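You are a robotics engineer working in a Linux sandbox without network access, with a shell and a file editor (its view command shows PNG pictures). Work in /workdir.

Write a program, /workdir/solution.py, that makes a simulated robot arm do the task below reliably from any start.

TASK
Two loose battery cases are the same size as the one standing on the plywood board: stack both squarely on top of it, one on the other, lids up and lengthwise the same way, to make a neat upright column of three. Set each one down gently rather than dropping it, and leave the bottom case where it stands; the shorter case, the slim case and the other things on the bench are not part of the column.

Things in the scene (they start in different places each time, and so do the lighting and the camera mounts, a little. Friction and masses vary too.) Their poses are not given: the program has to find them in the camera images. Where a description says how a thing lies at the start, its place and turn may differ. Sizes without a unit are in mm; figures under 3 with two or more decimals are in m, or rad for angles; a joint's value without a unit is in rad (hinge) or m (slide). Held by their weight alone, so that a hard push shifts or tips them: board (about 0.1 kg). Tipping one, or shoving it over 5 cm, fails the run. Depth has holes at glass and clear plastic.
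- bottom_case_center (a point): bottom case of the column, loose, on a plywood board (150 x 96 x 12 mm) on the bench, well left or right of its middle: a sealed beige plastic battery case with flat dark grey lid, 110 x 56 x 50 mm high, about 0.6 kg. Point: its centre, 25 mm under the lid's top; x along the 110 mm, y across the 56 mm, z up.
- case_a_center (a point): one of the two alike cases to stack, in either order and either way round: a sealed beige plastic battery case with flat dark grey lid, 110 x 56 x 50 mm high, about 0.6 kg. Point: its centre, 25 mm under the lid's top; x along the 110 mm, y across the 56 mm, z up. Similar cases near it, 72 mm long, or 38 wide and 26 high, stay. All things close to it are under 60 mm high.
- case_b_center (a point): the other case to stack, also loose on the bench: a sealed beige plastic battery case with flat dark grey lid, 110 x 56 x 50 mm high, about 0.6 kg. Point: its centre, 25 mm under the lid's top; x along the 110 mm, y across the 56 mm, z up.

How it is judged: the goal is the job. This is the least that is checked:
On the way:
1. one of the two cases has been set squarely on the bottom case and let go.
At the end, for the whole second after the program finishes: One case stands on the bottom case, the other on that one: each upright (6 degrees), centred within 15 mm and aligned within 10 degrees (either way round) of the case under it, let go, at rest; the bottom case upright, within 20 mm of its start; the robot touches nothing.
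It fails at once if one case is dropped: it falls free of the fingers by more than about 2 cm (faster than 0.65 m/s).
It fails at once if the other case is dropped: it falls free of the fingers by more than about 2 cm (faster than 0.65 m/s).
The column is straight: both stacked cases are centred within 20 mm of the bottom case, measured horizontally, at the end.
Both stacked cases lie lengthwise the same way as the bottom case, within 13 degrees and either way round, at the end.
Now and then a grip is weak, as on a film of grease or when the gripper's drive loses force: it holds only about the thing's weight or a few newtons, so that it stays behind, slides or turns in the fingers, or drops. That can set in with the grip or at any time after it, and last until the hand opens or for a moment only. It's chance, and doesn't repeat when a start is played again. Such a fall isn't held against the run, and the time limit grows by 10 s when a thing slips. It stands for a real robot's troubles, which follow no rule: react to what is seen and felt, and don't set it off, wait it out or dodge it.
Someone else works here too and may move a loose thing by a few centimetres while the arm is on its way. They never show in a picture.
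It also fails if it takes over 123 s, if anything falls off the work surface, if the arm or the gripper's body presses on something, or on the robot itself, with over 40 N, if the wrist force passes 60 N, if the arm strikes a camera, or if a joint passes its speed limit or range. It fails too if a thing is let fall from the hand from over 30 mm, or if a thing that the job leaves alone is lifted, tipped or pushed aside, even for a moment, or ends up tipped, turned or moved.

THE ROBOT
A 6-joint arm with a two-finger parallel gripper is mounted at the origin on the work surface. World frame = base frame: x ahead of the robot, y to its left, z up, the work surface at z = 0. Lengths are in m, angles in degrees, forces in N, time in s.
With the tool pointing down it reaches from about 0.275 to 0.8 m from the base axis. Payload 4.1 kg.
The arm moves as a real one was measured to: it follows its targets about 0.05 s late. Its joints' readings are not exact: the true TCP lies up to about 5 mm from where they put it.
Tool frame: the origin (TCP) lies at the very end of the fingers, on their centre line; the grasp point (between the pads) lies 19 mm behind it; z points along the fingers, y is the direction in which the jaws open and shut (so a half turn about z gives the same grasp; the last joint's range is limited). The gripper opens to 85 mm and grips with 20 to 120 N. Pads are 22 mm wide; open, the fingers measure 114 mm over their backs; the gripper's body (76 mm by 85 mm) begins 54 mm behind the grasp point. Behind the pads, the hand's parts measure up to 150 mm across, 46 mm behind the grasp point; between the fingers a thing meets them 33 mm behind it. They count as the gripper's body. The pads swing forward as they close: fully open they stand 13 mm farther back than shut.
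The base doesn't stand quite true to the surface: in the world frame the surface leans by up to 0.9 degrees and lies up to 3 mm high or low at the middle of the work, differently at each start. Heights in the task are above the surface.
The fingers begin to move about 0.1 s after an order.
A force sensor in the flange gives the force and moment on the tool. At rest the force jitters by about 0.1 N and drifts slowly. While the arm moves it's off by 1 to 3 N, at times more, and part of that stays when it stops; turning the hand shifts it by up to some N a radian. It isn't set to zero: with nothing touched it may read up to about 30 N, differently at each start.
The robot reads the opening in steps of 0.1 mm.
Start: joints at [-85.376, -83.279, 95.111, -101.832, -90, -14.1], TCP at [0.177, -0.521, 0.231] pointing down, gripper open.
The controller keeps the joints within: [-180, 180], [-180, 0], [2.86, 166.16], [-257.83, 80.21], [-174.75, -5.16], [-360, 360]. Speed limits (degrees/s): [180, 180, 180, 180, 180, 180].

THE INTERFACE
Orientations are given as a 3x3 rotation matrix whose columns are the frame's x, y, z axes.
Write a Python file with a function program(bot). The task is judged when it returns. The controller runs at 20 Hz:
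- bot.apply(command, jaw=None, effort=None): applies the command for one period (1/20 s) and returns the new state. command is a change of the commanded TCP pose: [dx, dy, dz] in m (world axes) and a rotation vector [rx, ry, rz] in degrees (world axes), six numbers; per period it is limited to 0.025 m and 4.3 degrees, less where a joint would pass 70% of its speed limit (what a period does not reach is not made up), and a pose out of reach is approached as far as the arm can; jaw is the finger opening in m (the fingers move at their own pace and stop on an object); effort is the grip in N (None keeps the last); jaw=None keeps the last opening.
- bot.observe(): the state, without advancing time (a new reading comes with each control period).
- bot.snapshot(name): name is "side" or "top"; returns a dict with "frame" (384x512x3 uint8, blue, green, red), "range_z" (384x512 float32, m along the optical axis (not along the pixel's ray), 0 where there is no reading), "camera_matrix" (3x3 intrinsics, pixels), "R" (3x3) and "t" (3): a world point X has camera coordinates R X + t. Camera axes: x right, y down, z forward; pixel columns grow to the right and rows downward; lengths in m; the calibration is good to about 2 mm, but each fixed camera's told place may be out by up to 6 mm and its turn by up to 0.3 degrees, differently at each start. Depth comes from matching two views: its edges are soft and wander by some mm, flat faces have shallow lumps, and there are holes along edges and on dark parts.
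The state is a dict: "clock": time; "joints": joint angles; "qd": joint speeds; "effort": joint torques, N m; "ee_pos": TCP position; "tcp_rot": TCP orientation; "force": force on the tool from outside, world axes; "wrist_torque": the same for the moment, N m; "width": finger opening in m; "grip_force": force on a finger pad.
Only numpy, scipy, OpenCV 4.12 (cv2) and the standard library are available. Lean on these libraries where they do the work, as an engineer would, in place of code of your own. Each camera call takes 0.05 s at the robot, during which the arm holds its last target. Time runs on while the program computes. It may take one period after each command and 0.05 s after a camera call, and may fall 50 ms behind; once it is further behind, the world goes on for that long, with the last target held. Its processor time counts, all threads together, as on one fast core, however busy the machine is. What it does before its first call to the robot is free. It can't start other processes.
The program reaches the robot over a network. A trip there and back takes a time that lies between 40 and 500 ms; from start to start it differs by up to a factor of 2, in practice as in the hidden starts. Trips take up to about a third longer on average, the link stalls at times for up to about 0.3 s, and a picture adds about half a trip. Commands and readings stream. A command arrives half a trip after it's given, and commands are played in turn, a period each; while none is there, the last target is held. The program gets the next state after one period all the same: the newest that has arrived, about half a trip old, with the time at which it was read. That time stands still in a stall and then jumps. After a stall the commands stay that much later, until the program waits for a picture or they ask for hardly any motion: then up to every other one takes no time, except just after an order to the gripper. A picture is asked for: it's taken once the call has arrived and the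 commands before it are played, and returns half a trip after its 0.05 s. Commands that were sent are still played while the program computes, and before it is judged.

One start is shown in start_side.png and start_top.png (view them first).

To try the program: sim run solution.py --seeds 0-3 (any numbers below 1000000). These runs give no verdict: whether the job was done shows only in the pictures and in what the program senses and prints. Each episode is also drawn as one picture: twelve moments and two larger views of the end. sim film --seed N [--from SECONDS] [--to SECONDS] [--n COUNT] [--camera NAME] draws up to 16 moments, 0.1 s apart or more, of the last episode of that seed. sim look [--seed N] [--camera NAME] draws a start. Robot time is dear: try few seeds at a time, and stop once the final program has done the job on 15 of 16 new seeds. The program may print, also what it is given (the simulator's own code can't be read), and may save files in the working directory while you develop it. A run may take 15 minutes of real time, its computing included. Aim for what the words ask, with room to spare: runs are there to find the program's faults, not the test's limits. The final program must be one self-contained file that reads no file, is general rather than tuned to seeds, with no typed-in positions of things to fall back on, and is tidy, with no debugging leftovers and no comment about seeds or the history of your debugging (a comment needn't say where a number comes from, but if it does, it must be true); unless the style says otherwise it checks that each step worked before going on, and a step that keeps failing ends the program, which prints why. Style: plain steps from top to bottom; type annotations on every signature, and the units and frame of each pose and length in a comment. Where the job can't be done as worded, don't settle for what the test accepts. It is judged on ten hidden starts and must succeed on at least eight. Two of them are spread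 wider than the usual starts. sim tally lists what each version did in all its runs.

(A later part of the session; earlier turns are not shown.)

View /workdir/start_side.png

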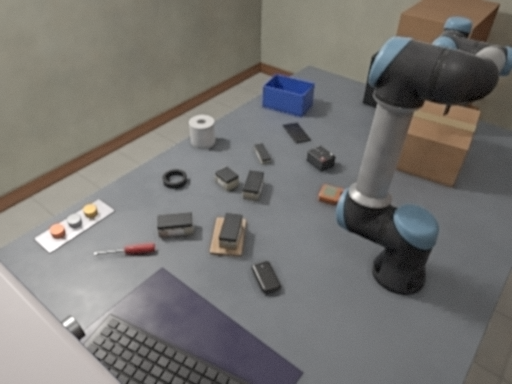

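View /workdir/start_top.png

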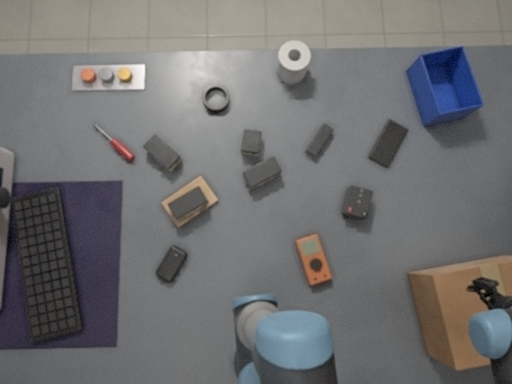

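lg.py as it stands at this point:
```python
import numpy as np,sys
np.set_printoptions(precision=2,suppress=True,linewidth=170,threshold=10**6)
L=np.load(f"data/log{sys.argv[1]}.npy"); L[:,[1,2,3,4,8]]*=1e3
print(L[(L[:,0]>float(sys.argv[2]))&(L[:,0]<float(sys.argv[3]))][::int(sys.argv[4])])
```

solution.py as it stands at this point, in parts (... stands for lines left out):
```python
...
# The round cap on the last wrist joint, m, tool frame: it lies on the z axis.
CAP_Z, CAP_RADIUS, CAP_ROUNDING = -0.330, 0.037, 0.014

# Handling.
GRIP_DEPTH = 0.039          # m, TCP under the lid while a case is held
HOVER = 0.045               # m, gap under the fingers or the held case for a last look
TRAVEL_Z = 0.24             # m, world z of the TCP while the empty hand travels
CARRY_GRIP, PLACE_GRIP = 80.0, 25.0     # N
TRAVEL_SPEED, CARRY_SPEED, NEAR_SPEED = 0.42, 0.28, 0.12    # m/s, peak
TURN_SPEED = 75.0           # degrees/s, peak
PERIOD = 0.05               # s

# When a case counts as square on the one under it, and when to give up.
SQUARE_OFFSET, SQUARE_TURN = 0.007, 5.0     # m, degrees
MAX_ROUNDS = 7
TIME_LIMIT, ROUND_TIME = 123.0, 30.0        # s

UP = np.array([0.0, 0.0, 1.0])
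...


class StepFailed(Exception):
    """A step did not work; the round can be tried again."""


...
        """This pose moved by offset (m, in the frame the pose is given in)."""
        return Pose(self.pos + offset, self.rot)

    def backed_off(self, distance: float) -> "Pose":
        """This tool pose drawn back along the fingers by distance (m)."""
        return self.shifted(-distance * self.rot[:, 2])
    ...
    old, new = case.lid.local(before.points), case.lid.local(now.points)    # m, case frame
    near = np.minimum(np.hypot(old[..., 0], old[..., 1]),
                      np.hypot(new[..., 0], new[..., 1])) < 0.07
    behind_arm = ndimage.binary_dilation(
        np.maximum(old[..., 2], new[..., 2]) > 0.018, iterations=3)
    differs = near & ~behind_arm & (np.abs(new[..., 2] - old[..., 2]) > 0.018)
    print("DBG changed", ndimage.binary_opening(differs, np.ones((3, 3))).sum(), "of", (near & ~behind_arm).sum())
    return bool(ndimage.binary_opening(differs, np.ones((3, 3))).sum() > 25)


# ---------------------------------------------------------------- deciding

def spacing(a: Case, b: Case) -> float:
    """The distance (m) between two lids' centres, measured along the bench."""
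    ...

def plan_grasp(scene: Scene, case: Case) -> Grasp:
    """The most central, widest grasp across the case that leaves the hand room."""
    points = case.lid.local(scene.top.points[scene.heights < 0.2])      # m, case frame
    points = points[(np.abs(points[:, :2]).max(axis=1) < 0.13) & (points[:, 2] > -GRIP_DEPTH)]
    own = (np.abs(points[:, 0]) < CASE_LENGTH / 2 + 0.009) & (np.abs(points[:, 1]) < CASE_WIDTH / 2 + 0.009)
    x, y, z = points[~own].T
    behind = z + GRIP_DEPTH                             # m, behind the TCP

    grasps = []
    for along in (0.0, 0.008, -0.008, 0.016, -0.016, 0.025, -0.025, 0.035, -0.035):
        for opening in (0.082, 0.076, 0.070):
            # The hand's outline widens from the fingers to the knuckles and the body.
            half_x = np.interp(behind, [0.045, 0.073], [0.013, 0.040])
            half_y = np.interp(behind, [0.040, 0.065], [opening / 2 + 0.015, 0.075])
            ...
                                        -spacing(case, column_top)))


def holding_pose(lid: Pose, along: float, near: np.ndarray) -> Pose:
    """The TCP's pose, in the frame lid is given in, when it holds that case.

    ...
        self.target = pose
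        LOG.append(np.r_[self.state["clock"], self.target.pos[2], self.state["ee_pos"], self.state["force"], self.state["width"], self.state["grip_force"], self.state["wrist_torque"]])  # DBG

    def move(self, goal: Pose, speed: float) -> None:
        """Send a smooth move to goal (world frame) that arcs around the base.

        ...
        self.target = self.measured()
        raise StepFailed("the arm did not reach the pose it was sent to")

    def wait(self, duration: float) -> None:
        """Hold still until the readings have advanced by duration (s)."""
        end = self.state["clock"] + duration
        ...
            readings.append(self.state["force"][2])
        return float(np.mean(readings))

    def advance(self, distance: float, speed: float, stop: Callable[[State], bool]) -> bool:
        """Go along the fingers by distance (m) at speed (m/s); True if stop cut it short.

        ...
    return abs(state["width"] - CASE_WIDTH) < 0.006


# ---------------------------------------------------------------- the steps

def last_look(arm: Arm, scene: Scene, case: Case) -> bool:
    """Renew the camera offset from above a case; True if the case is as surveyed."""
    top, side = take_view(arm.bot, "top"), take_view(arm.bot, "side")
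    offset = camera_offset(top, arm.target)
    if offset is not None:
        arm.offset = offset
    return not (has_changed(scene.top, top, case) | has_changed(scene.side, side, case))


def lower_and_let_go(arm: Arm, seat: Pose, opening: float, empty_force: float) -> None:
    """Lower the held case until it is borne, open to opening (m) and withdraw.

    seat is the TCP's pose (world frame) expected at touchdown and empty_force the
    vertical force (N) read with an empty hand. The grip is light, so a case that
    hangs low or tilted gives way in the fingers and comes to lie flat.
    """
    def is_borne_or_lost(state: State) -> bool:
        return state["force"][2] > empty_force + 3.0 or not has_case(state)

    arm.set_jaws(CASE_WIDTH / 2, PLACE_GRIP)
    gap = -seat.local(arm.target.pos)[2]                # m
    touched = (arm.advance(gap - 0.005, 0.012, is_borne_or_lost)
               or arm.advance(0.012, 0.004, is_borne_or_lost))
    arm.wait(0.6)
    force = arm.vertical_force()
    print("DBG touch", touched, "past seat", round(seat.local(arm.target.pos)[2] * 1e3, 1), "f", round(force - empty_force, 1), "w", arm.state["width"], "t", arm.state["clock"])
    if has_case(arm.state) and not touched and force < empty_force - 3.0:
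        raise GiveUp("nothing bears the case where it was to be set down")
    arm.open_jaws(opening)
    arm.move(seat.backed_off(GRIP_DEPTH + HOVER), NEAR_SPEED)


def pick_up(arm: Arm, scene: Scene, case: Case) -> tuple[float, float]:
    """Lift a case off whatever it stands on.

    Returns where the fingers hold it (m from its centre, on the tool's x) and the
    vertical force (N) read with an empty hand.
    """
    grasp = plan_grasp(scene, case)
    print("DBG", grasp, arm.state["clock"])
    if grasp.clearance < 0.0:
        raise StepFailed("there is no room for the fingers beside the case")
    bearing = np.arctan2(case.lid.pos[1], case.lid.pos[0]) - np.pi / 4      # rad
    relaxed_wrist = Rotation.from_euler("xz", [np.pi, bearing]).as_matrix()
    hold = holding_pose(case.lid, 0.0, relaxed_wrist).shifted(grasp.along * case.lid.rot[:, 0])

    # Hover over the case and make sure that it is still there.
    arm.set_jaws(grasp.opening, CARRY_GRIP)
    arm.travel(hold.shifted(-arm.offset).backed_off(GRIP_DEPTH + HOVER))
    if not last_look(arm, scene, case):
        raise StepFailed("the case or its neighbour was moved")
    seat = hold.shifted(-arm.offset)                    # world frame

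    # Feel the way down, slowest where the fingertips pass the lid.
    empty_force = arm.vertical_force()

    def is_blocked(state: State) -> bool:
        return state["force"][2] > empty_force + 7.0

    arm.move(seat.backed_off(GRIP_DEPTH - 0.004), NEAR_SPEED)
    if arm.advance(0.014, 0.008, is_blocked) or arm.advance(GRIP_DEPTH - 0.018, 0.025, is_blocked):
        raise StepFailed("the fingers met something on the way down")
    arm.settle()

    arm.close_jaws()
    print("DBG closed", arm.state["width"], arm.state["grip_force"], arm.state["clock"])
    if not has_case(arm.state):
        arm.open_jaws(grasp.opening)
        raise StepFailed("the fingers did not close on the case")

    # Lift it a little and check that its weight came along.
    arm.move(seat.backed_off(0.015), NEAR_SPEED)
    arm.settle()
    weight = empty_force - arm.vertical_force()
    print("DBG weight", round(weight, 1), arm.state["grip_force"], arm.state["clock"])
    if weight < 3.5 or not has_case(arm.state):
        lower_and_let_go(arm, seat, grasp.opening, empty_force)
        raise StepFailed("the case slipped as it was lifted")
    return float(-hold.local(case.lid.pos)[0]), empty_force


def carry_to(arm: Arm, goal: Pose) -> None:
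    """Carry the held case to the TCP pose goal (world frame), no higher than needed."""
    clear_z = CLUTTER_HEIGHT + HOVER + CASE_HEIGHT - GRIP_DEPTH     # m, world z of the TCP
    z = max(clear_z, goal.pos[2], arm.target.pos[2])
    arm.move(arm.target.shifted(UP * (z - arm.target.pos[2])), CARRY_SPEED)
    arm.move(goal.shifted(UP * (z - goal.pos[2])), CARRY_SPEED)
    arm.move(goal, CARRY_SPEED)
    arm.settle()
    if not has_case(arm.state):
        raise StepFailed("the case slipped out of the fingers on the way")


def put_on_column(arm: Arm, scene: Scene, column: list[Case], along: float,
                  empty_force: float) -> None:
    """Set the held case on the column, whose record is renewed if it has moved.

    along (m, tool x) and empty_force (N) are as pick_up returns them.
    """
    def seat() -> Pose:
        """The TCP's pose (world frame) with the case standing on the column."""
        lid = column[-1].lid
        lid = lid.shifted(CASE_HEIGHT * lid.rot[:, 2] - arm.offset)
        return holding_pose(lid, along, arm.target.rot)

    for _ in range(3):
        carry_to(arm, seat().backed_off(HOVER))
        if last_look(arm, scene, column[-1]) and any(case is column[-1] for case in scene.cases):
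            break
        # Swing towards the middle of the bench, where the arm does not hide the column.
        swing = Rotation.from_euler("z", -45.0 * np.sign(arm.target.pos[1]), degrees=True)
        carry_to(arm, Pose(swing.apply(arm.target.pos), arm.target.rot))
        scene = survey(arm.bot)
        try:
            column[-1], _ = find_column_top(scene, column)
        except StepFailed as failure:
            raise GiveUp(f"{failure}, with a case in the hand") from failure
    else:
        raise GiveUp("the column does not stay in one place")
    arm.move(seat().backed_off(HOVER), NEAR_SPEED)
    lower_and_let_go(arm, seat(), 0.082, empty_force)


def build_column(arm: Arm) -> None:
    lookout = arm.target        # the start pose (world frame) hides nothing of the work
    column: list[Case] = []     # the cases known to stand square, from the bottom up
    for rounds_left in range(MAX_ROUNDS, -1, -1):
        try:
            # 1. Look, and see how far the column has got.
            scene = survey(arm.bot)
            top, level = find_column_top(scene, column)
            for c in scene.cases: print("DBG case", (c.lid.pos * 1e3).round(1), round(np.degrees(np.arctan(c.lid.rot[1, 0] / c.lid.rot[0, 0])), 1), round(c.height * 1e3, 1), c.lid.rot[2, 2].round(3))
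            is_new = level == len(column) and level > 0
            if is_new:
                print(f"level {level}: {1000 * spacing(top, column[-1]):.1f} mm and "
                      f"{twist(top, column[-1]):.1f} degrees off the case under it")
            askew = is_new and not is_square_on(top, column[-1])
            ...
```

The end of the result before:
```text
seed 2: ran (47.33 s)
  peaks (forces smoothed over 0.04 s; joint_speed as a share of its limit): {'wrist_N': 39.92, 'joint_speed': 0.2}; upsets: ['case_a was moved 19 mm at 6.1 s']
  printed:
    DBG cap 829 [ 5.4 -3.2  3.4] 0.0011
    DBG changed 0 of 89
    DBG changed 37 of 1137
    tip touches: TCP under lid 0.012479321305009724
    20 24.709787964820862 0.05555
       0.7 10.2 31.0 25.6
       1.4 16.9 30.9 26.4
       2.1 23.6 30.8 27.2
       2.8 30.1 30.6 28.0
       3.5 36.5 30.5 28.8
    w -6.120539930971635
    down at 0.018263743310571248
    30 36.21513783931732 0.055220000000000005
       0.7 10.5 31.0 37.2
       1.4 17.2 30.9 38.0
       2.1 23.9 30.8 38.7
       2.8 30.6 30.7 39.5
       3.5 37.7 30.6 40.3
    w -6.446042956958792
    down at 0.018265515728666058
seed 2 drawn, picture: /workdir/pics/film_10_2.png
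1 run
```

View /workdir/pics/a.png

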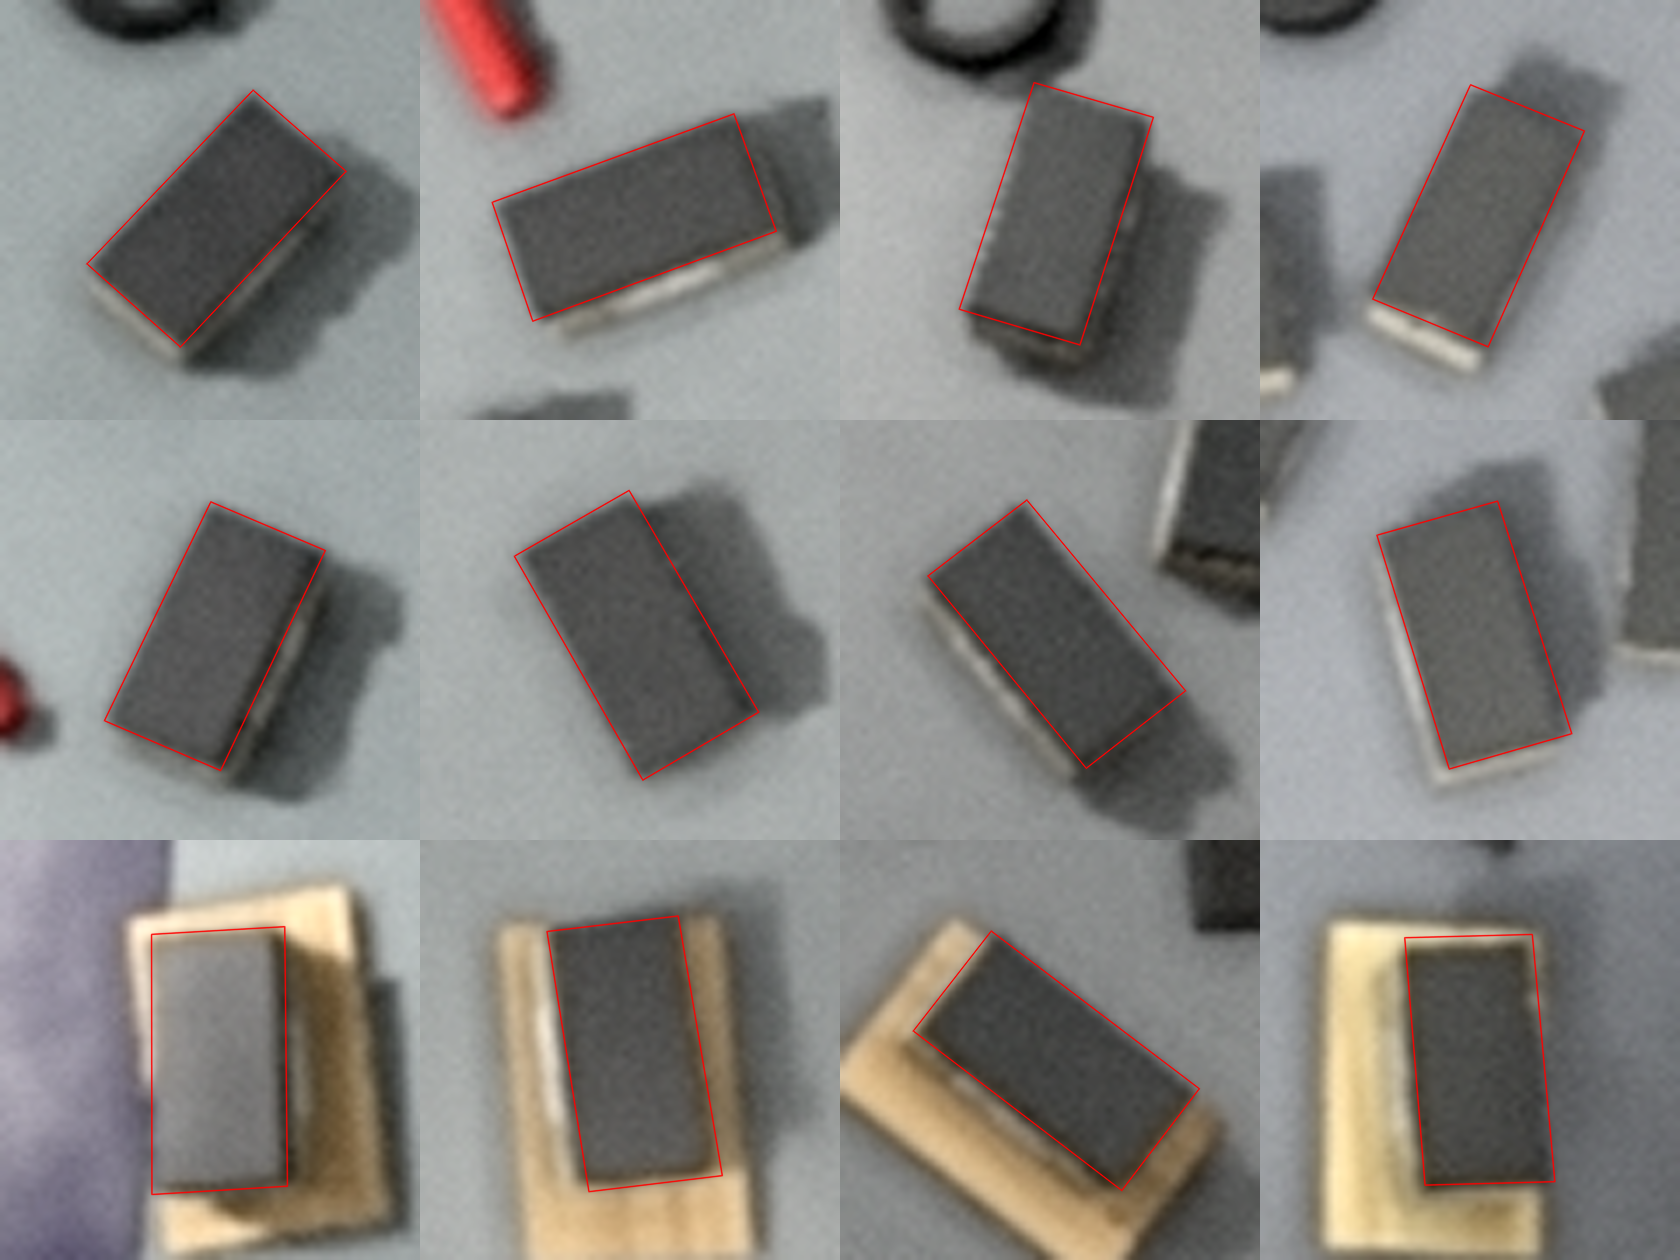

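```bash
cd /workdir; python3 - <<'E'
s=open("solution.py").read()
def between(a,b,new):
    global s
    i=s.index(a); j=s.index(b,i); s=s[:i]+new+s[j:]
def rep(a,b):
    global s
    assert s.count(a)==1,a
    s=s.replace(a,b)
between("# Handling.","# When a case counts",'''# Handling.
GRIP_DEPTH = 0.039          # m, TCP under the lid while a case is held
LOOK_GAP = 0.025            # m, TCP over the lid for the last look before a grasp
CARRY_GAP = 0.040           # m, under a carried case: more than it can slide in the fingers
TRAVEL_Z = 0.24             # m, world z of the TCP while the empty hand travels
OPEN_JAWS, SHUT_JAWS = 0.082, 0.044     # m
GRIP = 30.0                 # N, light enough for a tilted case to swing flat when set down
TRAVEL_SPEED, CARRY_SPEED, NEAR_SPEED = 0.45, 0.25, 0.08    # m/s
TURN_SPEED = 60.0           # degrees/s
PERIOD = 0.05               # s
ARM_STIFFNESS = 3900.0      # N m; over the squared reach it gives N/m downwards

''')
rep("SQUARE_OFFSET, SQUARE_TURN = 0.007, 5.0","SQUARE_OFFSET, SQUARE_TURN = 0.008, 6.0")
rep('"""A step did not work; the round can be tried again."""','"""A step did not work, the hand is empty, and the round can be tried again."""')
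between("    behind_arm = ndimage","# ---------------------------------------------------------------- deciding",'''    behind_arm = ndimage.binary_dilation(
        np.maximum(old[..., 2], new[..., 2]) > 0.018, iterations=2)
    rise = cv2.GaussianBlur(new[..., 2] - old[..., 2], (3, 3), 0)           # m
    differs = near & ~behind_arm & (np.abs(rise) > 0.013)
    print("DBG changed", ndimage.binary_opening(differs, np.ones((3, 3))).sum(), differs.sum(), "of", (near & ~behind_arm).sum())
    return bool(ndimage.binary_opening(differs, np.ones((3, 3))).sum() > 20)


''')
between("    points = case.lid.local(scene.top.points[scene","    behind = z + GRIP",'''    points = case.lid.local(scene.top.points[scene.heights < 0.2])      # m, case frame
    points = points[(np.abs(points[:, :2]).max(axis=1) < 0.13) & (points[:, 2] > -GRIP_DEPTH)]
    # The case's own points lie on it or, smeared by its edges, on rays that graze its lid.
    eye = case.lid.local(scene.top.eye)
    on_lid = eye + (points - eye) * (eye[2] / (eye[2] - points[:, 2]))[:, None]
    half_size = np.array([CASE_LENGTH, CASE_WIDTH]) / 2 + 0.008
    own = ((np.abs(points[:, :2]) < half_size).all(axis=1)
           | (np.abs(on_lid[:, :2]) < half_size).all(axis=1))
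    x, y, z = points[~own].T
''')
rep("for opening in (0.082, 0.076, 0.070)","for opening in (OPEN_JAWS, 0.076, 0.070)")
rep("def holding_pose(",'''def next_lid(column: list[Case]) -> Pose:
    """Where the next case's lid belongs (seen frame): on the column's mean axis."""
    top = column[-1].lid
    lids = [case.lid for case in column if spacing(case, column[-1]) < 1.5 * SQUARE_OFFSET]
    x, y, _ = np.mean([top.local(lid.pos) for lid in lids], axis=0)     # m, top case's frame
    turn = np.mean([np.arctan((lid.rot[:, 0] @ top.rot[:, 1]) / (lid.rot[:, 0] @ top.rot[:, 0]))
                    for lid in lids])                                   # rad
    return Pose(top.pos + top.rot @ [x, y, CASE_HEIGHT],
                top.rot @ Rotation.from_euler("z", turn).as_matrix())


def holding_pose(''')
between("    def move(self","    def wait(self",'''    def move(self, speed: float, *goals: Pose) -> None:
        """Send a move through the goals (world frame) at speed (m/s).

        The path arcs around the base and its corners are rounded. The arm may
        still be moving on return.
        """
        start = self.target
        # Each row: radius m, bearing rad, z m, rotation vector from the start in rad.
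        rows = np.array([[np.hypot(*pose.pos[:2]), np.arctan2(pose.pos[1], pose.pos[0]), pose.pos[2],
                          *Rotation.from_matrix(pose.rot @ start.rot.T).as_rotvec()]
                         for pose in (start, *goals)])
        path = [rows[0]]
        for first, last in zip(rows, rows[1:]):
            length = np.linalg.norm((last - first)[:3] * [1.0, max(first[0], last[0]), 1.0])
            turn = np.degrees(np.linalg.norm((last - first)[3:]))
            periods = int(max(length / speed, turn / TURN_SPEED) / PERIOD) + 1
            path.extend(np.linspace(first, last, periods + 1)[1:])
        ramp = 3 + 2 * round(speed / 0.14)              # periods to get up to speed
        path = np.pad(path, [(ramp // 2, ramp // 2), (0, 0)], mode="edge")
        for radius, bearing, z, *turned in ndimage.uniform_filter1d(path, ramp, 0, mode="nearest")[1:]:
            self.step(Pose(np.array([radius * np.cos(bearing), radius * np.sin(bearing), z]),
                           Rotation.from_rotvec(turned).as_matrix() @ start.rot))

    def settle(self) -> None:
        """Wait until the readings show the arm at rest at its commanded pose."""
        for _ in range(80):
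            self.step(self.target)
            now = self.measured()
            if (np.linalg.norm(now.pos - self.target.pos) < 0.002
                    and np.abs(now.rot - self.target.rot).max() < 0.015
                    and np.abs(self.state["qd"]).max() < 0.5):
                return
        raise GiveUp("the arm does not reach the pose it was sent to")

''')
between("    def advance(self","# ---------------------------------------------------------------- the steps",'''    def feel_down(self, goal: Pose, max_push: float, stop: Callable[[State], bool]) -> bool:
        """Go along the fingers as far as goal (world frame); True if cut short.

        It ends early when stop says so or the arm is held up. The readings come
        late, so the command never leads them by more than the arm gives way under
        max_push (N).
        """
        start = self.target
        distance = start.local(goal.pos)[2]             # m, like all below along tool z
        lead = max_push * (start.pos[0] ** 2 + start.pos[1] ** 2) / ARM_STIFFNESS
        commanded, waiting = 0.0, 0
        while commanded < distance:
            reached = start.local(self.state["ee_pos"])[2]
            if stop(self.state) or waiting > 40:
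                self.step(start.backed_off(-reached))
                return True
            stride = np.clip(reached + lead - commanded, 0.0, lead / 7)
            waiting = waiting + 1 if stride < lead / 100 else 0
            commanded = min(commanded + stride, distance)
            self.step(start.backed_off(-commanded))
        return False

    def set_jaws(self, opening: float, grip: float = GRIP) -> None:
        """Order a finger opening (m) and a grip (N), without waiting."""
        self.state = self.bot.apply(np.zeros(6), jaw=opening, effort=grip)

    def open_jaws(self, opening: float) -> None:
        """Open the fingers to opening (m) and wait for it."""
        self.set_jaws(opening)
        for _ in range(60):
            self.step(self.target)
            if self.state["width"] > opening - 0.003:
                return
        raise GiveUp("the fingers do not open")

    def close_jaws(self, grip: float) -> None:
        """Close the fingers with grip (N) and wait until they have stopped."""
        self.set_jaws(SHUT_JAWS, grip)
        for _ in range(40):
            self.step(self.target)
            if self.state["width"] < CASE_WIDTH + 0.002:
                break
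        self.wait(0.25)

    def travel(self, goal: Pose) -> None:
        """Take the empty hand up, over everything and down to goal (world frame)."""
        self.move(TRAVEL_SPEED, self.target.at_z(max(TRAVEL_Z, self.target.pos[2])),
                  goal.at_z(max(TRAVEL_Z, goal.pos[2])), goal)


def has_case(state: State) -> bool:
    """Whether something keeps the closed fingers apart."""
    return state["width"] > (CASE_WIDTH + SHUT_JAWS) / 2


''')
rep('''    def backed_off(self''','''    def at_z(self, z: float) -> "Pose":
        """This pose moved up or down to z (m, in the frame the pose is given in)."""
        return self.shifted(UP * (z - self.pos[2]))

    def backed_off(self''')
between("def last_look(","def build_column(",'''def last_look(arm: Arm, scene: Scene, case: Case) -> bool:
    """Renew the camera offset from above a case; True if the case is as surveyed."""
    top, side = take_view(arm.bot, "top"), take_view(arm.bot, "side")
    arm.settle()
    offset = camera_offset(top, arm.measured())
    if offset is not None:
        arm.offset = offset
    print("DBG look at", arm.state["clock"])
    return not (has_changed(scene.top, top, case) | has_changed(scene.side, side, case))


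def set_down(arm: Arm, seat: Pose, opening: float, empty_force: float) -> None:
    """Lower the held case until it is borne, then open the fingers to opening (m).

    seat is the TCP's pose (world frame) expected at touchdown and empty_force the
    vertical force (N) read with an empty hand. The whole way is felt, because the
    case may have slid or turned in the fingers.
    """
    def is_seated_or_lost(state: State) -> bool:
        return state["force"][2] > empty_force + 8.0 or not has_case(state)

    touched = (arm.feel_down(seat.backed_off(0.004), 46.0, is_seated_or_lost)
               or arm.feel_down(seat.backed_off(-0.008), 28.0, is_seated_or_lost))
    arm.wait(0.2 if touched else 0.8)
    print("DBG touch", touched, "past seat", round(seat.local(arm.target.pos)[2] * 1e3, 1), "f", round(arm.state["force"][2] - empty_force, 1), "w", arm.state["width"], "t", arm.state["clock"])
    if not touched and has_case(arm.state) and arm.vertical_force() < empty_force - 3.0:
        raise GiveUp("nothing bears the case where it was to be set down")
    arm.open_jaws(opening)


def reach_around(arm: Arm, seat: Pose, opening: float, empty_force: float) -> None:
    """Lower the fingers, open by opening (m), past the lid to the TCP pose seat (world frame).

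    empty_force is the vertical force (N) read with an empty hand.
    """
    def is_blocked(state: State) -> bool:
        return state["force"][2] > empty_force + 7.0

    setback = np.interp(opening, [CASE_WIDTH, 0.085], [0.005, 0.013])   # m, tips behind the TCP
    tips_at_lid = seat.backed_off(GRIP_DEPTH - setback)
    arm.move(NEAR_SPEED, tips_at_lid.backed_off(0.004))
    if arm.feel_down(tips_at_lid.backed_off(-0.009), 38.0, is_blocked):
        arm.move(NEAR_SPEED, seat.backed_off(GRIP_DEPTH + LOOK_GAP))
        raise StepFailed("the fingers met something on the way down")
    arm.move(NEAR_SPEED / 2, seat)


def pick_up(arm: Arm, scene: Scene, case: Case) -> tuple[float, float]:
    """Lift a case off whatever it stands on.

    Returns where the fingers hold it (m from its centre, on the tool's x) and the
    vertical force (N) read with an empty hand.
    """
    grasp = plan_grasp(scene, case)
    print("DBG", grasp, arm.state["clock"])
    if grasp.clearance < 0.0:
        raise StepFailed("there is no room for the fingers beside the case")
    hold = holding_pose(case.lid, 0.0, arm.target.rot).shifted(grasp.along * case.lid.rot[:, 0])

    # Hover over the case and make sure that it is still there.
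    arm.set_jaws(grasp.opening)
    arm.travel(hold.shifted(-arm.offset).backed_off(GRIP_DEPTH + LOOK_GAP))
    if not last_look(arm, scene, case):
        raise StepFailed("the case or its neighbour was moved")
    seat = hold.shifted(-arm.offset)                    # world frame
    empty_force = arm.vertical_force()
    reach_around(arm, seat, grasp.opening, empty_force)

    # Grip (harder off centre), lift a little and check that the weight came along.
    for _ in range(2):
        arm.close_jaws(GRIP + 1500.0 * abs(grasp.along))
        print("DBG closed", arm.state["width"], arm.state["grip_force"], arm.state["clock"])
        if abs(arm.state["width"] - CASE_WIDTH) > 0.004:
            arm.open_jaws(grasp.opening)
            break
        arm.move(NEAR_SPEED, seat.backed_off(0.010))
        arm.settle()
        weight = empty_force - arm.vertical_force()     # N
        print("DBG weight", round(weight, 1), arm.state["grip_force"], arm.state["clock"])
        if weight > 3.5 and has_case(arm.state):
            return float(-hold.local(case.lid.pos)[0]), empty_force
        print(f"at {arm.state['clock']:.0f} s: the case stayed behind as the hand rose")
        set_down(arm, seat, grasp.opening, empty_force)
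        arm.move(NEAR_SPEED, seat)
    arm.move(NEAR_SPEED, seat.backed_off(GRIP_DEPTH + LOOK_GAP))
    raise StepFailed("the fingers did not get hold of the case")


def carry_to(arm: Arm, goal: Pose) -> None:
    """Carry the held case to the TCP pose goal (world frame), no higher than needed."""
    over_clutter = CLUTTER_HEIGHT + CARRY_GAP + CASE_HEIGHT - GRIP_DEPTH
    z = max(over_clutter, goal.pos[2], arm.target.pos[2])       # m, world z of the TCP
    arm.move(CARRY_SPEED, arm.target.at_z(z), goal.at_z(z), goal)


def check_still_held(arm: Arm) -> None:
    if not has_case(arm.state):
        raise StepFailed("the case slipped out of the fingers on the way")


def put_on_column(arm: Arm, scene: Scene, column: list[Case], along: float,
                  empty_force: float) -> None:
    """Set the held case on the column, whose record is renewed if it has moved.

    along (m, tool x) and empty_force (N) are as pick_up returns them.
    """
    def seat() -> Pose:
        """The TCP's pose (world frame) with the case standing on the column."""
        return holding_pose(next_lid(column).shifted(-arm.offset), along, arm.target.rot)

    for _ in range(3):
        carry_to(arm, seat().backed_off(CARRY_GAP))
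        unmoved = last_look(arm, scene, column[-1])
        check_still_held(arm)
        if unmoved and any(case is column[-1] for case in scene.cases):
            break
        # Swing towards the middle of the bench, where the arm does not hide the column.
        swing = Rotation.from_euler("z", -45.0 * np.sign(arm.target.pos[1]), degrees=True)
        carry_to(arm, Pose(swing.apply(arm.target.pos), arm.target.rot))
        scene = survey(arm.bot)
        arm.settle()
        check_still_held(arm)
        try:
            column[-1], _ = find_column_top(scene, column)
        except StepFailed as failure:
            raise GiveUp(f"{failure}, with a case in the hand") from failure
    else:
        raise GiveUp("the column does not stay in one place")

    arm.move(NEAR_SPEED, seat().backed_off(CARRY_GAP))
    set_down(arm, seat(), OPEN_JAWS, empty_force)
    arm.move(CARRY_SPEED, seat().backed_off(GRIP_DEPTH + LOOK_GAP))


''')
rep('''            scene = survey(arm.bot)
            top, level''','''            scene = survey(arm.bot)
            arm.settle()
            top, level''')
open("solution.py","w").write(s)
E
sim run solution.py --seeds 0-2
```

```text
seed 0: ran (70.2 s)
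  peaks (forces smoothed over 0.04 s; joint_speed as a share of its limit): {'wrist_N': 32.86, 'joint_speed': 0.49}
  printed:
    DBG case [583.7 289.7  55. ] -69.8 49.5 1.0
    DBG case [457.6 101.2  53.6] 28.5 50.0 1.0
    DBG case [ 444.2 -276.1   62.1] 5.3 62.5 1.0
    DBG Grasp(along=0.0, opening=0.082, clearance=inf) 1.2333
    DBG cap 950 [ 4.5 -2.9  2.6] 0.0009
    DBG look at 4.9
    DBG changed 0 2 of 204
    DBG changed 0 12 of 1085
    DBG closed 0.05566 34.51619803905487 9.9583
    DBG weight 4.4 33.805992007255554 10.9
    DBG cap 1050 [ 1.9 -0.3 -0.4] 0.0009
    DBG look at 14.2917
    DBG changed 0 1 of 332
    DBG changed 0 8 of 868
    DBG touch True past seat 2.6 f 30.7 w 0.05566 t 20.7417
    DBG case [585.  288.3  54.6] -68.8 49.1 1.0
    DBG case [ 439.4 -279.4  112.4] 8.3 112.7 1.0
    level 1: 5.7 mm and 3.0 degrees off the case under it
    DBG Grasp(along=0.0, opening=0.082, clearance=np.float64(0.02225207523827498)) 25.9667
    DBG cap 884 [ 5.4 -3.3  1.9] 0.001
    DBG look at 30.7
    DBG changed 0 3 of 66
    DBG changed 0 0 of 1209
    DBG closed 0.05566 32.98440456390381 34.7
    DBG weight 4.4 32.79730796813965 35.5917
    DBG cap 1261 [ 0.8 -0.8 -0.2] 0.0009
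    DBG look at 40.2917
    DBG changed 0 26 of 516
    DBG changed 0 32 of 1284
    at 40 s: the case slipped out of the fingers on the way
    DBG case [585.6 288.8  55.2] -69.3 49.5 1.0
    DBG case [ 439.6 -279.4  112.4] 9.1 112.8 1.0
    DBG Grasp(along=0.0, opening=0.082, clearance=np.float64(0.02234840347701681)) 43.7333
    DBG cap 856 [ 6.1 -3.   2. ] 0.0011
    DBG look at 48.1917
    DBG changed 0 2 of 81
    DBG changed 0 10 of 1203
    DBG closed 0.05566 35.98297476768494 51.9917
    DBG weight 6.5 35.34540295600891 52.9417
    DBG cap 1227 [ 1.3 -0.6 -0. ] 0.0009
    DBG look at 57.5667
    DBG changed 0 11 of 441
    DBG changed 0 26 of 1250
    DBG touch True past seat 2.3 f 26.7 w 0.05566 t 63.975
    DBG case [ 439.3 -280.3  162.4] 8.4 162.6 1.0
    level 2: 0.5 mm and 0.6 degrees off the case under it
    done: the column of three stands
    DBG log 78425
seed 1: ran (55.65 s)
  peaks (forces smoothed over 0.04 s; joint_speed as a share of its limit): {'wrist_N': 33.37, 'joint_speed': 0.3}
  printed:
    DBG case [693.3  29.3  43.9] -25.0 50.4 1.0
    DBG case [568.6 -61.3  44.7] 15.1 49.9 1.0
    DBG case [ 535.6 -338.7   56.1] 0.9 62.1 1.0
    DBG Grasp(along=0.0, opening=0.082, clearance=np.float64(0.0178185355455023)) 2.0833
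    DBG cap 767 [-4.   5.2 -2.6] 0.0011
    DBG look at 5.975
    DBG changed 0 1 of 3
    DBG changed 0 0 of 835
    DBG closed 0.05588 34.40524399280548 11.1833
    DBG weight 5.8 33.659588098526 12.35
    DBG cap 898 [-7.2  5.9 -5.5] 0.001
    DBG look at 15.9167
    DBG changed 0 1 of 513
    DBG changed 0 1 of 760
    DBG touch True past seat 1.5 f 22.6 w 0.05588 t 22.0333
    DBG case [692.6  29.7  43.8] -23.5 50.4 1.0
    DBG case [ 537.6 -340.4  106.6] -3.3 112.8 1.0
    level 1: 1.9 mm and 4.2 degrees off the case under it
    DBG Grasp(along=0.0, opening=0.082, clearance=np.float64(0.03112492173978701)) 27.7417
    DBG cap 767 [-5.2  3.1 -2.6] 0.0011
    DBG look at 32.2
    DBG changed 0 1 of 63
    DBG changed 0 12 of 776
    DBG closed 0.05621 33.393049406586215 36.7
    DBG weight 5.4 32.79755245777778 37.8917
    DBG cap 1026 [-5.7  4.3 -5.9] 0.0009
    DBG look at 42.1917
    DBG changed 0 13 of 796
    DBG changed 0 35 of 1107
    DBG touch True past seat 1.8 f 27.2 w 0.05621 t 48.4083
    DBG case [ 538.3 -339.2  156.6] -5.9 162.7 1.0
    level 2: 1.5 mm and 2.6 degrees off the case under it
    done: the column of three stands
    DBG log 22400
seed 2: ran (59.44 s)
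  peaks (forces smoothed over 0.04 s; joint_speed as a share of its limit): {'wrist_N': 32.99, 'joint_speed': 0.27}; upsets: ['case_a was moved 19 mm at 4.5 s']
  printed:
    DBG case [665.4   6.4  53.4] -40.2 49.5 1.0
    DBG case [646.2 205.8  55.2] -21.6 49.1 1.0
    DBG case [422.9 374.2  68.3] 4.7 61.3 1.0
    DBG Grasp(along=0.0, opening=0.082, clearance=np.float64(0.03841188363888961)) 1.3083
    DBG cap 779 [ 4.9 -4.2  4.5] 0.0011
    DBG look at 5.6167
    DBG changed 0 0 of 51
    DBG changed 175 200 of 1118
    at 6 s: the case or its neighbour was moved
    DBG case [664.1 195.6  55.1] -23.3 48.9 1.0
    DBG case [666.3   6.4  53.5] -38.4 49.6 1.0
    DBG case [422.8 373.8  68. ] 3.7 61.0 1.0
    DBG Grasp(along=0.0, opening=0.082, clearance=np.float64(0.054494202775864434)) 10.3583
    DBG cap 807 [ 5.3 -4.2  4.9] 0.0011
    DBG look at 14.725
    DBG changed 0 0 of 51
    DBG changed 0 10 of 1044
    DBG closed 0.055990000000000005 34.103094935417175 18.5833
    DBG weight 6.1 33.412463665008545 19.475
    DBG cap 996 [ 5.2 -3.3  3.4] 0.001
    DBG look at 22.5917
    DBG changed 0 1 of 22
    DBG changed 0 12 of 1248
    DBG touch True past seat 1.5 f 31.6 w 0.055990000000000005 t 28.2333
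    DBG case [665.8   6.6  53.8] -41.3 50.0 1.0
    DBG case [422.6 372.6 118. ] 7.0 111.2 1.0
    level 1: 0.6 mm and 3.4 degrees off the case under it
    DBG Grasp(along=0.0, opening=0.082, clearance=np.float64(0.039891107602917725)) 34.275
    DBG cap 776 [ 3.7 -3.1  4.8] 0.001
    DBG look at 38.1583
    DBG changed 0 0 of 0
    DBG changed 0 9 of 838
    DBG closed 0.05577 34.63513433933258 41.9083
    DBG weight 7.9 33.54851245880127 42.8417
    DBG cap 1203 [ 5.5 -3.6  3.3] 0.0009
    DBG look at 46.85
    DBG changed 0 0 of 3
    DBG changed 0 16 of 1752
    DBG touch True past seat 0.6 f 28.3 w 0.05577 t 51.9917
    DBG case [423.1 371.7 168.4] 6.9 161.5 1.0
    level 2: 0.8 mm and 0.2 degrees off the case under it
    done: the column of three stands
    DBG log 4889
seed 0 drawn, picture: /workdir/pics/film_13_0.png
seed 1 drawn, picture: /workdir/pics/film_13_1.png
seed 2 drawn, picture: /workdir/pics/film_13_2.png
3 run
```

View /workdir/pics/film_13_0.png

```bash
cd /workdir; python3 lg.py 78425 34.3 38 2; python3 lg.py 78425 19 21.5 1; python3 lg.py 78425 9.5 11.5 2
```

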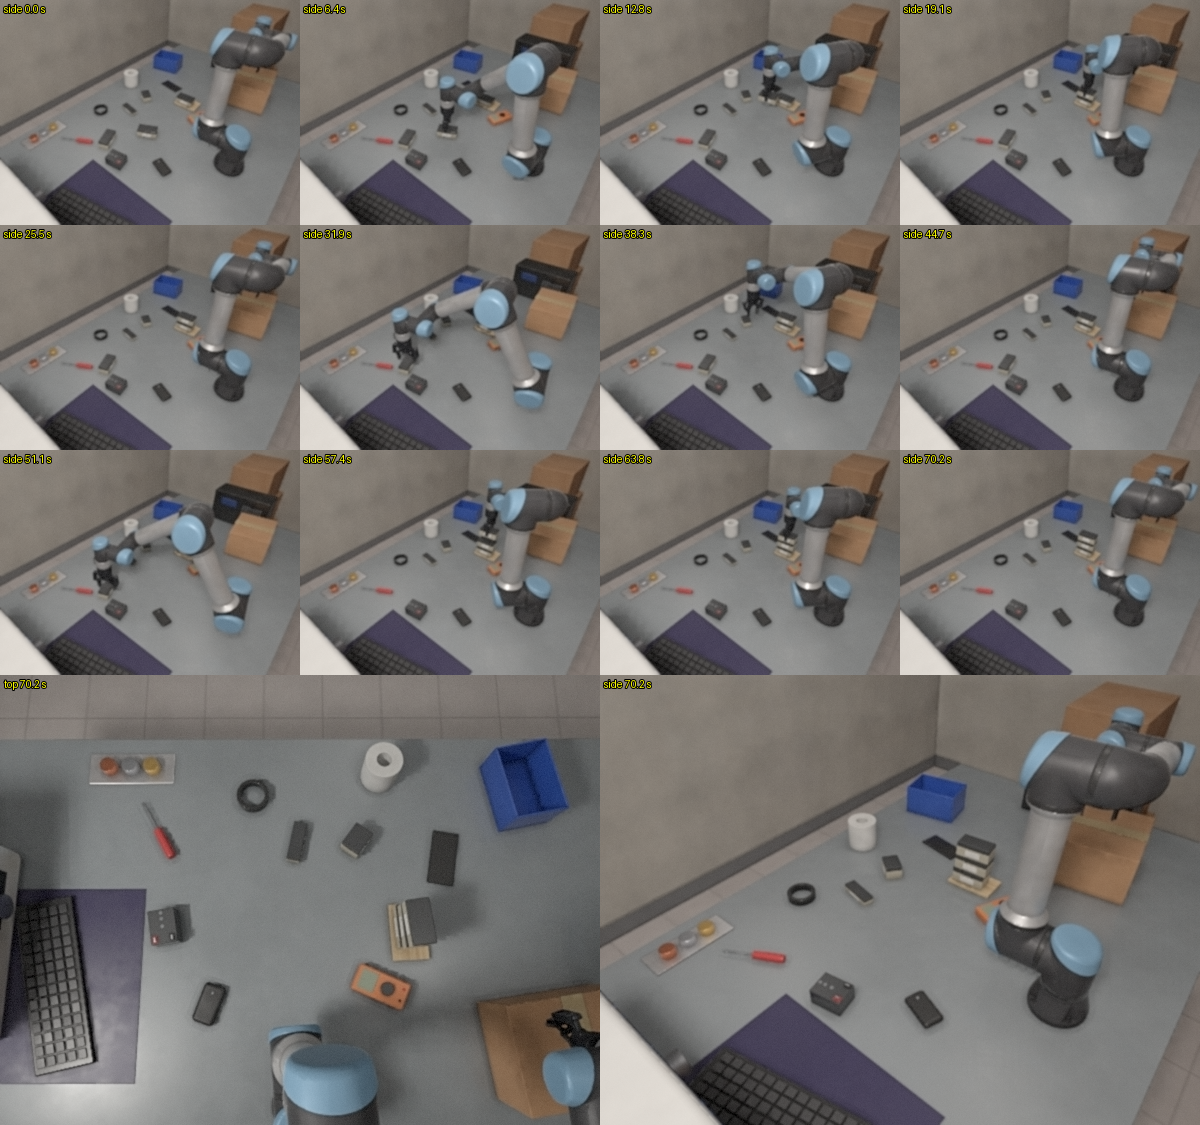

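```text
[[ 34.33  13.68 579.55 292.02  13.66   7.6   15.51 -24.94  69.52   0.     0.49  -0.04   0.13]
 [ 34.41  13.68 579.55 292.02  13.68   1.51  12.83 -12.09  58.85   5.92  -0.27   2.28   0.25]
 [ 34.53  13.68 579.66 292.07  13.87   6.71  15.06 -22.74  55.77  34.78   0.5    0.02   0.15]
 [ 34.64  13.68 579.67 292.08  13.87   6.86  15.03 -22.72  55.66  32.97   0.53  -0.03   0.13]
 [ 34.73  14.35 579.67 292.08  13.87   6.85  15.08 -22.89  55.66  32.98   0.56  -0.06   0.11]
 [ 34.85  17.68 579.66 292.08  13.86   7.02  15.25 -22.99  55.66  32.98   0.55  -0.05   0.11]
 [ 34.94  21.68 579.67 292.07  13.87   6.97  15.23 -23.04  55.66  32.98   0.55  -0.06   0.12]
 [ 35.05  23.68 579.53 292.02  14.     8.21  15.27 -28.84  55.66  32.53   0.55  -0.26   0.12]
 [ 35.16  23.68 579.14 291.86  16.35   7.99  14.74 -30.75  55.66  32.72   0.49  -0.05   0.14]
 [ 35.25  23.68 579.2  291.84  20.07   6.74  14.58 -29.38  55.66  32.7    0.48   0.01   0.14]
 [ 35.35  23.68 579.3  291.85  22.92   7.35  15.08 -29.32  55.55  32.69   0.45   0.     0.13]
 [ 35.44  23.68 579.34 291.87  23.33   7.69  14.94 -29.76  55.55  32.72   0.5   -0.14   0.14]
 [ 35.55  23.68 579.34 291.86  23.33   7.45  15.05 -29.11  55.55  32.8    0.5   -0.1    0.13]
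 [ 35.64  25.32 579.34 291.86  23.33   7.78  14.87 -29.01  55.55  32.8    0.49  -0.09   0.13]
 [ 35.71  33.52 579.35 291.86  23.34   7.48  14.79 -29.28  55.55  32.8    0.49  -0.08   0.13]
 [ 35.83  48.28 579.33 291.86  23.33   7.5   15.03 -29.2   55.55  32.8    0.5   -0.1    0.14]
 [ 35.94  69.61 579.21 291.81  23.6    7.54  15.1  -31.06  55.55  32.7    0.51  -0.09   0.12]
 [ 36.02  92.57 579.05 291.76  26.68   7.73  14.87 -30.43  55.55  32.69   0.55  -0.14   0.14]
 [ 36.15 115.54 579.01 291.75  41.74   6.16  15.23 -30.87  55.11  32.57   0.46   0.02   0.14]
 [ 36.25 136.86 579.24 291.81  61.02   6.57  15.36 -26.66  47.3    0.     0.49  -0.     0.15]
 [ 36.35 151.62 579.56 291.92  84.46   5.59  13.29 -25.44  44.     0.     0.5    0.     0.13]
 [ 36.42 159.82 579.6  291.93 101.83   5.87  15.94 -26.11  44.     0.     0.49   0.     0.14]
 [ 36.55 161.46 579.82 291.41 130.11   8.62  15.26 -24.63  44.     0.     0.57   0.     0.13]
 [ 36.64 161.46 581.3  286.23 146.24   7.25  15.6  -25.64  44.     0.     0.6    0.04   0.13]
 [ 36.74 161.46 584.46 273.83 157.29   6.62  16.91 -25.14  44.     0.     0.61   0.01   0.14]
 [ 36.86 161.46 589.68 250.67 161.83   5.39  15.08 -24.76  44.     0.     0.54  -0.02   0.12]
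 [ 36.95 161.46 593.68 228.54 161.57   7.11  16.58 -25.04  44.     0.     0.45   0.     0.13]
 [ 37.01 161.46 595.88 214.48 161.48   8.04  15.59 -25.    44.     0.     0.46   0.02   0.13]
 [ 37.13 161.46 599.49 184.56 161.46   5.13  14.47 -25.77  44.     0.     0.44   0.05   0.1 ]
 [ 37.23 161.46 601.31 160.75 161.47   5.65  15.13 -25.13  44.     0.     0.42   0.02   0.12]
 [ 37.33 161.46 602.15 139.03 161.46   6.44  15.79 -24.73  44.     0.     0.42   0.04   0.11]
 [ 37.44 161.46 602.1  111.59 161.45   4.65  14.66 -26.33  44.     0.     0.41   0.03   0.11]
 [ 37.55 161.46 600.96  86.35 161.47   3.97  13.59 -26.86  44.     0.     0.41   0.04   0.12]
 [ 37.64 161.46 599.16  65.2  161.47   2.62  15.23 -25.15  44.     0.     0.38   0.05   0.12]
 [ 37.71 161.46 597.38  49.97 161.46   4.48  14.88 -25.    44.     0.     0.38   0.04   0.11]
 [ 37.82 161.46 593.69  25.5  161.46   2.79  15.52 -25.58  44.     0.     0.36   0.06   0.11]
 [ 37.92 161.46 589.4    3.24 161.46   2.71  14.25 -24.01  44.     0.     0.35   0.07   0.1 ]]
[[  19.05   76.9   442.14 -275.76   78.29   14.31    3.3   -30.08   55.66   33.71    0.33   -0.57    0.13]
 [  19.09   76.62  442.13 -275.74   77.95   13.98    3.27  -30.31   55.66   33.71    0.32   -0.56    0.12]
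 [  19.15   76.34  442.13 -275.74   77.46   14.14    3.58  -30.17   55.66   33.71    0.33   -0.55    0.13]
 [  19.18   76.07  442.12 -275.72   77.24   13.51    3.84  -29.97   55.66   33.71    0.35   -0.56    0.12]
 [  19.23   75.79  442.1  -275.7    77.09   13.9     4.15  -29.88   55.66   33.71    0.36   -0.57    0.12]
 [  19.27   75.51  442.13 -275.73   76.97   13.69    4.13  -30.01   55.66   33.71    0.35   -0.54    0.11]
 [  19.35   75.23  442.13 -275.73   76.58   13.53    3.87  -30.61   55.66   33.71    0.36   -0.54    0.13]
 [  19.4    74.95  442.13 -275.73   76.31   13.36    3.58  -30.64   55.66   33.71    0.35   -0.55    0.13]
 [  19.45   74.67  442.13 -275.72   76.02   13.43    4.11  -30.16   55.66   33.71    0.35   -0.56    0.12]
 [  19.5    74.39  442.13 -275.71   75.74   13.7     4.11  -30.15   55.66   33.71    0.35   -0.55    0.12]
 [  19.54   74.11  442.13 -275.71   75.51   13.94    3.98  -29.92   55.66   33.71    0.35   -0.55    0.13]
 [  19.6    73.84  442.12 -275.71   75.18   14.25    4.5   -30.08   55.66   33.71    0.35   -0.55    0.13]
 [  19.64   73.56  442.11 -275.7    74.95   13.94    4.76  -29.83   55.66   33.71    0.35   -0.58    0.1 ]
 [  19.69   73.28  442.12 -275.69   74.77   13.99    4.27  -29.67   55.66   33.71    0.36   -0.57    0.12]
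 [  19.75   73.    442.13 -275.71   74.49   13.69    4.25  -29.71   55.66   33.71    0.35   -0.55    0.12]
 [  19.77   72.72  442.12 -275.7    74.35   13.77    4.33  -29.68   55.66   33.71    0.35   -0.55    0.13]
 [  19.82   72.44  442.11 -275.7    74.06   13.6     4.12  -29.91   55.66   33.71    0.37   -0.56    0.1 ]
 [  19.88   72.16  442.12 -275.69   73.79   13.36    4.04  -30.02   55.66   33.71    0.35   -0.54    0.11]
 [  19.95   71.88  442.12 -275.69   73.37   13.55    3.94  -29.6    55.66   33.71    0.36   -0.55    0.1 ]
 [  19.99   71.61  442.13 -275.69   73.15   14.05    4.27  -29.56   55.66   33.71    0.36   -0.55    0.11]
 [  20.05   71.33  442.11 -275.68   72.8    13.55    4.25  -29.95   55.66   33.71    0.36   -0.55    0.11]
 [  20.09   71.05  442.12 -275.68   72.58   13.97    4.49  -29.8    55.66   33.71    0.37   -0.56    0.12]
 [  20.14   70.77  442.12 -275.68   72.3    13.66    4.19  -29.67   55.66   33.71    0.37   -0.55    0.11]
 [  20.2    70.49  442.11 -275.68   71.98   13.87    4.23  -29.59   55.66   33.71    0.33   -0.53    0.11]
 [  20.23   70.21  442.12 -275.68   71.84   13.42    4.39  -29.89   55.66   33.71    0.35   -0.55    0.11]
 [  20.27   69.93  442.1  -275.67   71.55   13.79    3.88  -30.07   55.66   33.71    0.35   -0.55    0.11]
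 [  20.35   69.65  442.12 -275.68   71.16   12.61    4.57  -27.     55.66   33.93    0.44   -0.43    0.13]
 [  20.37   69.37  442.15 -275.7    71.11   12.42    4.42  -25.4    55.66   34.04    0.5    -0.4     0.13]
 [  20.42   69.16  442.25 -275.81   71.04   12.05    5.39  -22.18   55.66   34.43    0.63   -0.27    0.11]
 [  20.49   69.08  442.39 -275.95   70.96   10.59    6.75  -16.39   55.66   34.99    1.      0.14    0.13]
 [  20.54   70.96  442.47 -276.02   70.9     9.88    7.61  -11.73   55.66   35.49    1.29    0.45    0.13]
 [  20.58   70.96  442.53 -276.1    70.86    9.03    8.51   -8.2    55.66   36.02    1.59    0.71    0.12]
 [  20.65   70.96  442.65 -276.18   70.81    7.74    9.28   -2.47   55.66   36.7     2.08    1.13    0.14]
 [  20.69   70.96  442.7  -276.26   70.77    7.08    9.79    1.37   55.66   37.1     2.38    1.41    0.14]
 [  20.74   70.96  442.79 -276.33   70.74    5.61   10.44    5.     55.66   37.51    2.71    1.72    0.14]
 [  20.8    70.96  442.84 -276.37   70.73    5.44   10.69    6.95   55.66   37.67    2.91    1.85    0.17]
 [  20.9    70.96  442.35 -275.9    71.09   13.86    3.89  -28.87   55.66   33.87    0.27   -0.65    0.1 ]
 [  20.95   70.96  442.33 -275.88   71.04   13.06    4.68  -25.46   55.66   34.19    0.4    -0.51    0.12]
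 [  21.     70.96  442.35 -275.91   71.05   12.72    4.63  -24.39   55.66   34.3     0.43   -0.48    0.12]
 [  21.03   70.96  442.34 -275.9    71.03   12.82    4.85  -24.22   55.66   34.33    0.43   -0.43    0.12]
 [  21.07   70.96  442.35 -275.91   71.05   12.68    4.87  -24.16   55.66   34.34    0.45   -0.44    0.11]
 [  21.12   70.96  442.35 -275.91   71.04   12.55    5.07  -24.3    55.66   34.34    0.46   -0.43    0.12]
 [  21.18   70.96  442.32 -275.88   70.97   13.48    4.35  -25.19   60.39    0.      0.37   -0.51    0.13]
 [  21.23   70.96  442.32 -275.9    70.97   13.74    4.13  -25.3    67.43    0.      0.35   -0.52    0.1 ]
 [  21.3    70.96  442.32 -275.89   70.96   13.58    4.33  -25.33   76.56    0.      0.38   -0.54    0.11]
 [  21.36   70.96  442.32 -275.9    70.96   13.62    4.13  -25.19   81.84    0.      0.34   -0.5     0.11]
 [  21.4    72.54  442.32 -275.9    70.96   13.65    4.29  -25.18   81.95    0.      0.35   -0.52    0.12]
 [  21.44   75.71  442.33 -275.89   70.96   13.52    4.19  -25.09   81.95    0.      0.37   -0.53    0.11]]
[[  9.56  11.95 453.04 104.58  11.92  14.42   7.12 -25.36  75.24   0.     0.45  -0.44   0.17]
 [  9.66  11.95 453.04 104.58  11.95  14.23   6.68 -25.41  61.27   0.     0.46  -0.44   0.12]
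 [  9.75  11.95 453.19 104.63  12.11  13.93   7.59 -23.17  55.66  34.51   0.61  -0.43   0.16]
 [  9.83  11.95 453.19 104.63  12.1   13.93   7.51 -22.9   55.66  34.52   0.59  -0.38   0.14]
 [  9.96  11.95 453.18 104.62  12.1   14.12   7.55 -22.92  55.66  34.52   0.58  -0.39   0.16]
 [ 10.04  13.95 453.18 104.63  12.1   13.83   7.62 -22.85  55.66  34.52   0.59  -0.41   0.16]
 [ 10.16  17.95 453.19 104.62  12.11  14.07   7.73 -22.91  55.66  34.51   0.59  -0.39   0.15]
 [ 10.22  21.29 453.19 104.62  12.1   13.95   7.56 -22.97  55.66  34.52   0.59  -0.37   0.13]
 [ 10.35  21.95 452.72 104.59  12.62  14.03   6.49 -31.11  55.66  33.81   0.48  -0.42   0.15]
 [ 10.45  21.95 452.66 104.53  15.83  14.17   7.96 -31.05  55.66  33.81   0.49  -0.47   0.14]
 [ 10.56  21.95 452.79 104.51  20.04  14.39   7.26 -29.99  55.66  33.8    0.49  -0.48   0.13]
 [ 10.65  21.95 452.86 104.5   21.7   14.75   6.92 -29.65  55.66  33.8    0.46  -0.48   0.13]
 [ 10.72  21.95 452.83 104.5   21.75  14.46   6.78 -30.25  55.66  33.81   0.46  -0.47   0.15]
 [ 10.86  21.95 452.75 104.5   21.65  14.52   7.06 -30.07  55.66  33.81   0.47  -0.47   0.15]
 [ 10.93  23.54 452.74 104.5   21.65  14.53   6.98 -30.26  55.66  33.81   0.48  -0.46   0.15]
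 [ 11.05  31.49 452.74 104.5   21.65  14.43   7.14 -30.15  55.66  33.81   0.48  -0.49   0.13]
 [ 11.16  45.81 452.75 104.5   21.65  14.23   7.08 -30.09  55.66  33.81   0.47  -0.47   0.16]
 [ 11.25  66.48 452.6  104.5   22.35  14.37   7.18 -31.08  55.66  33.81   0.48  -0.51   0.15]
 [ 11.35  87.15 452.48 104.49  28.42  13.65   7.31 -31.44  55.66  33.8    0.49  -0.51   0.14]
 [ 11.44 101.46 452.49 104.5   39.72  14.19   6.06 -33.16  55.66  33.79   0.46  -0.45   0.14]]
```

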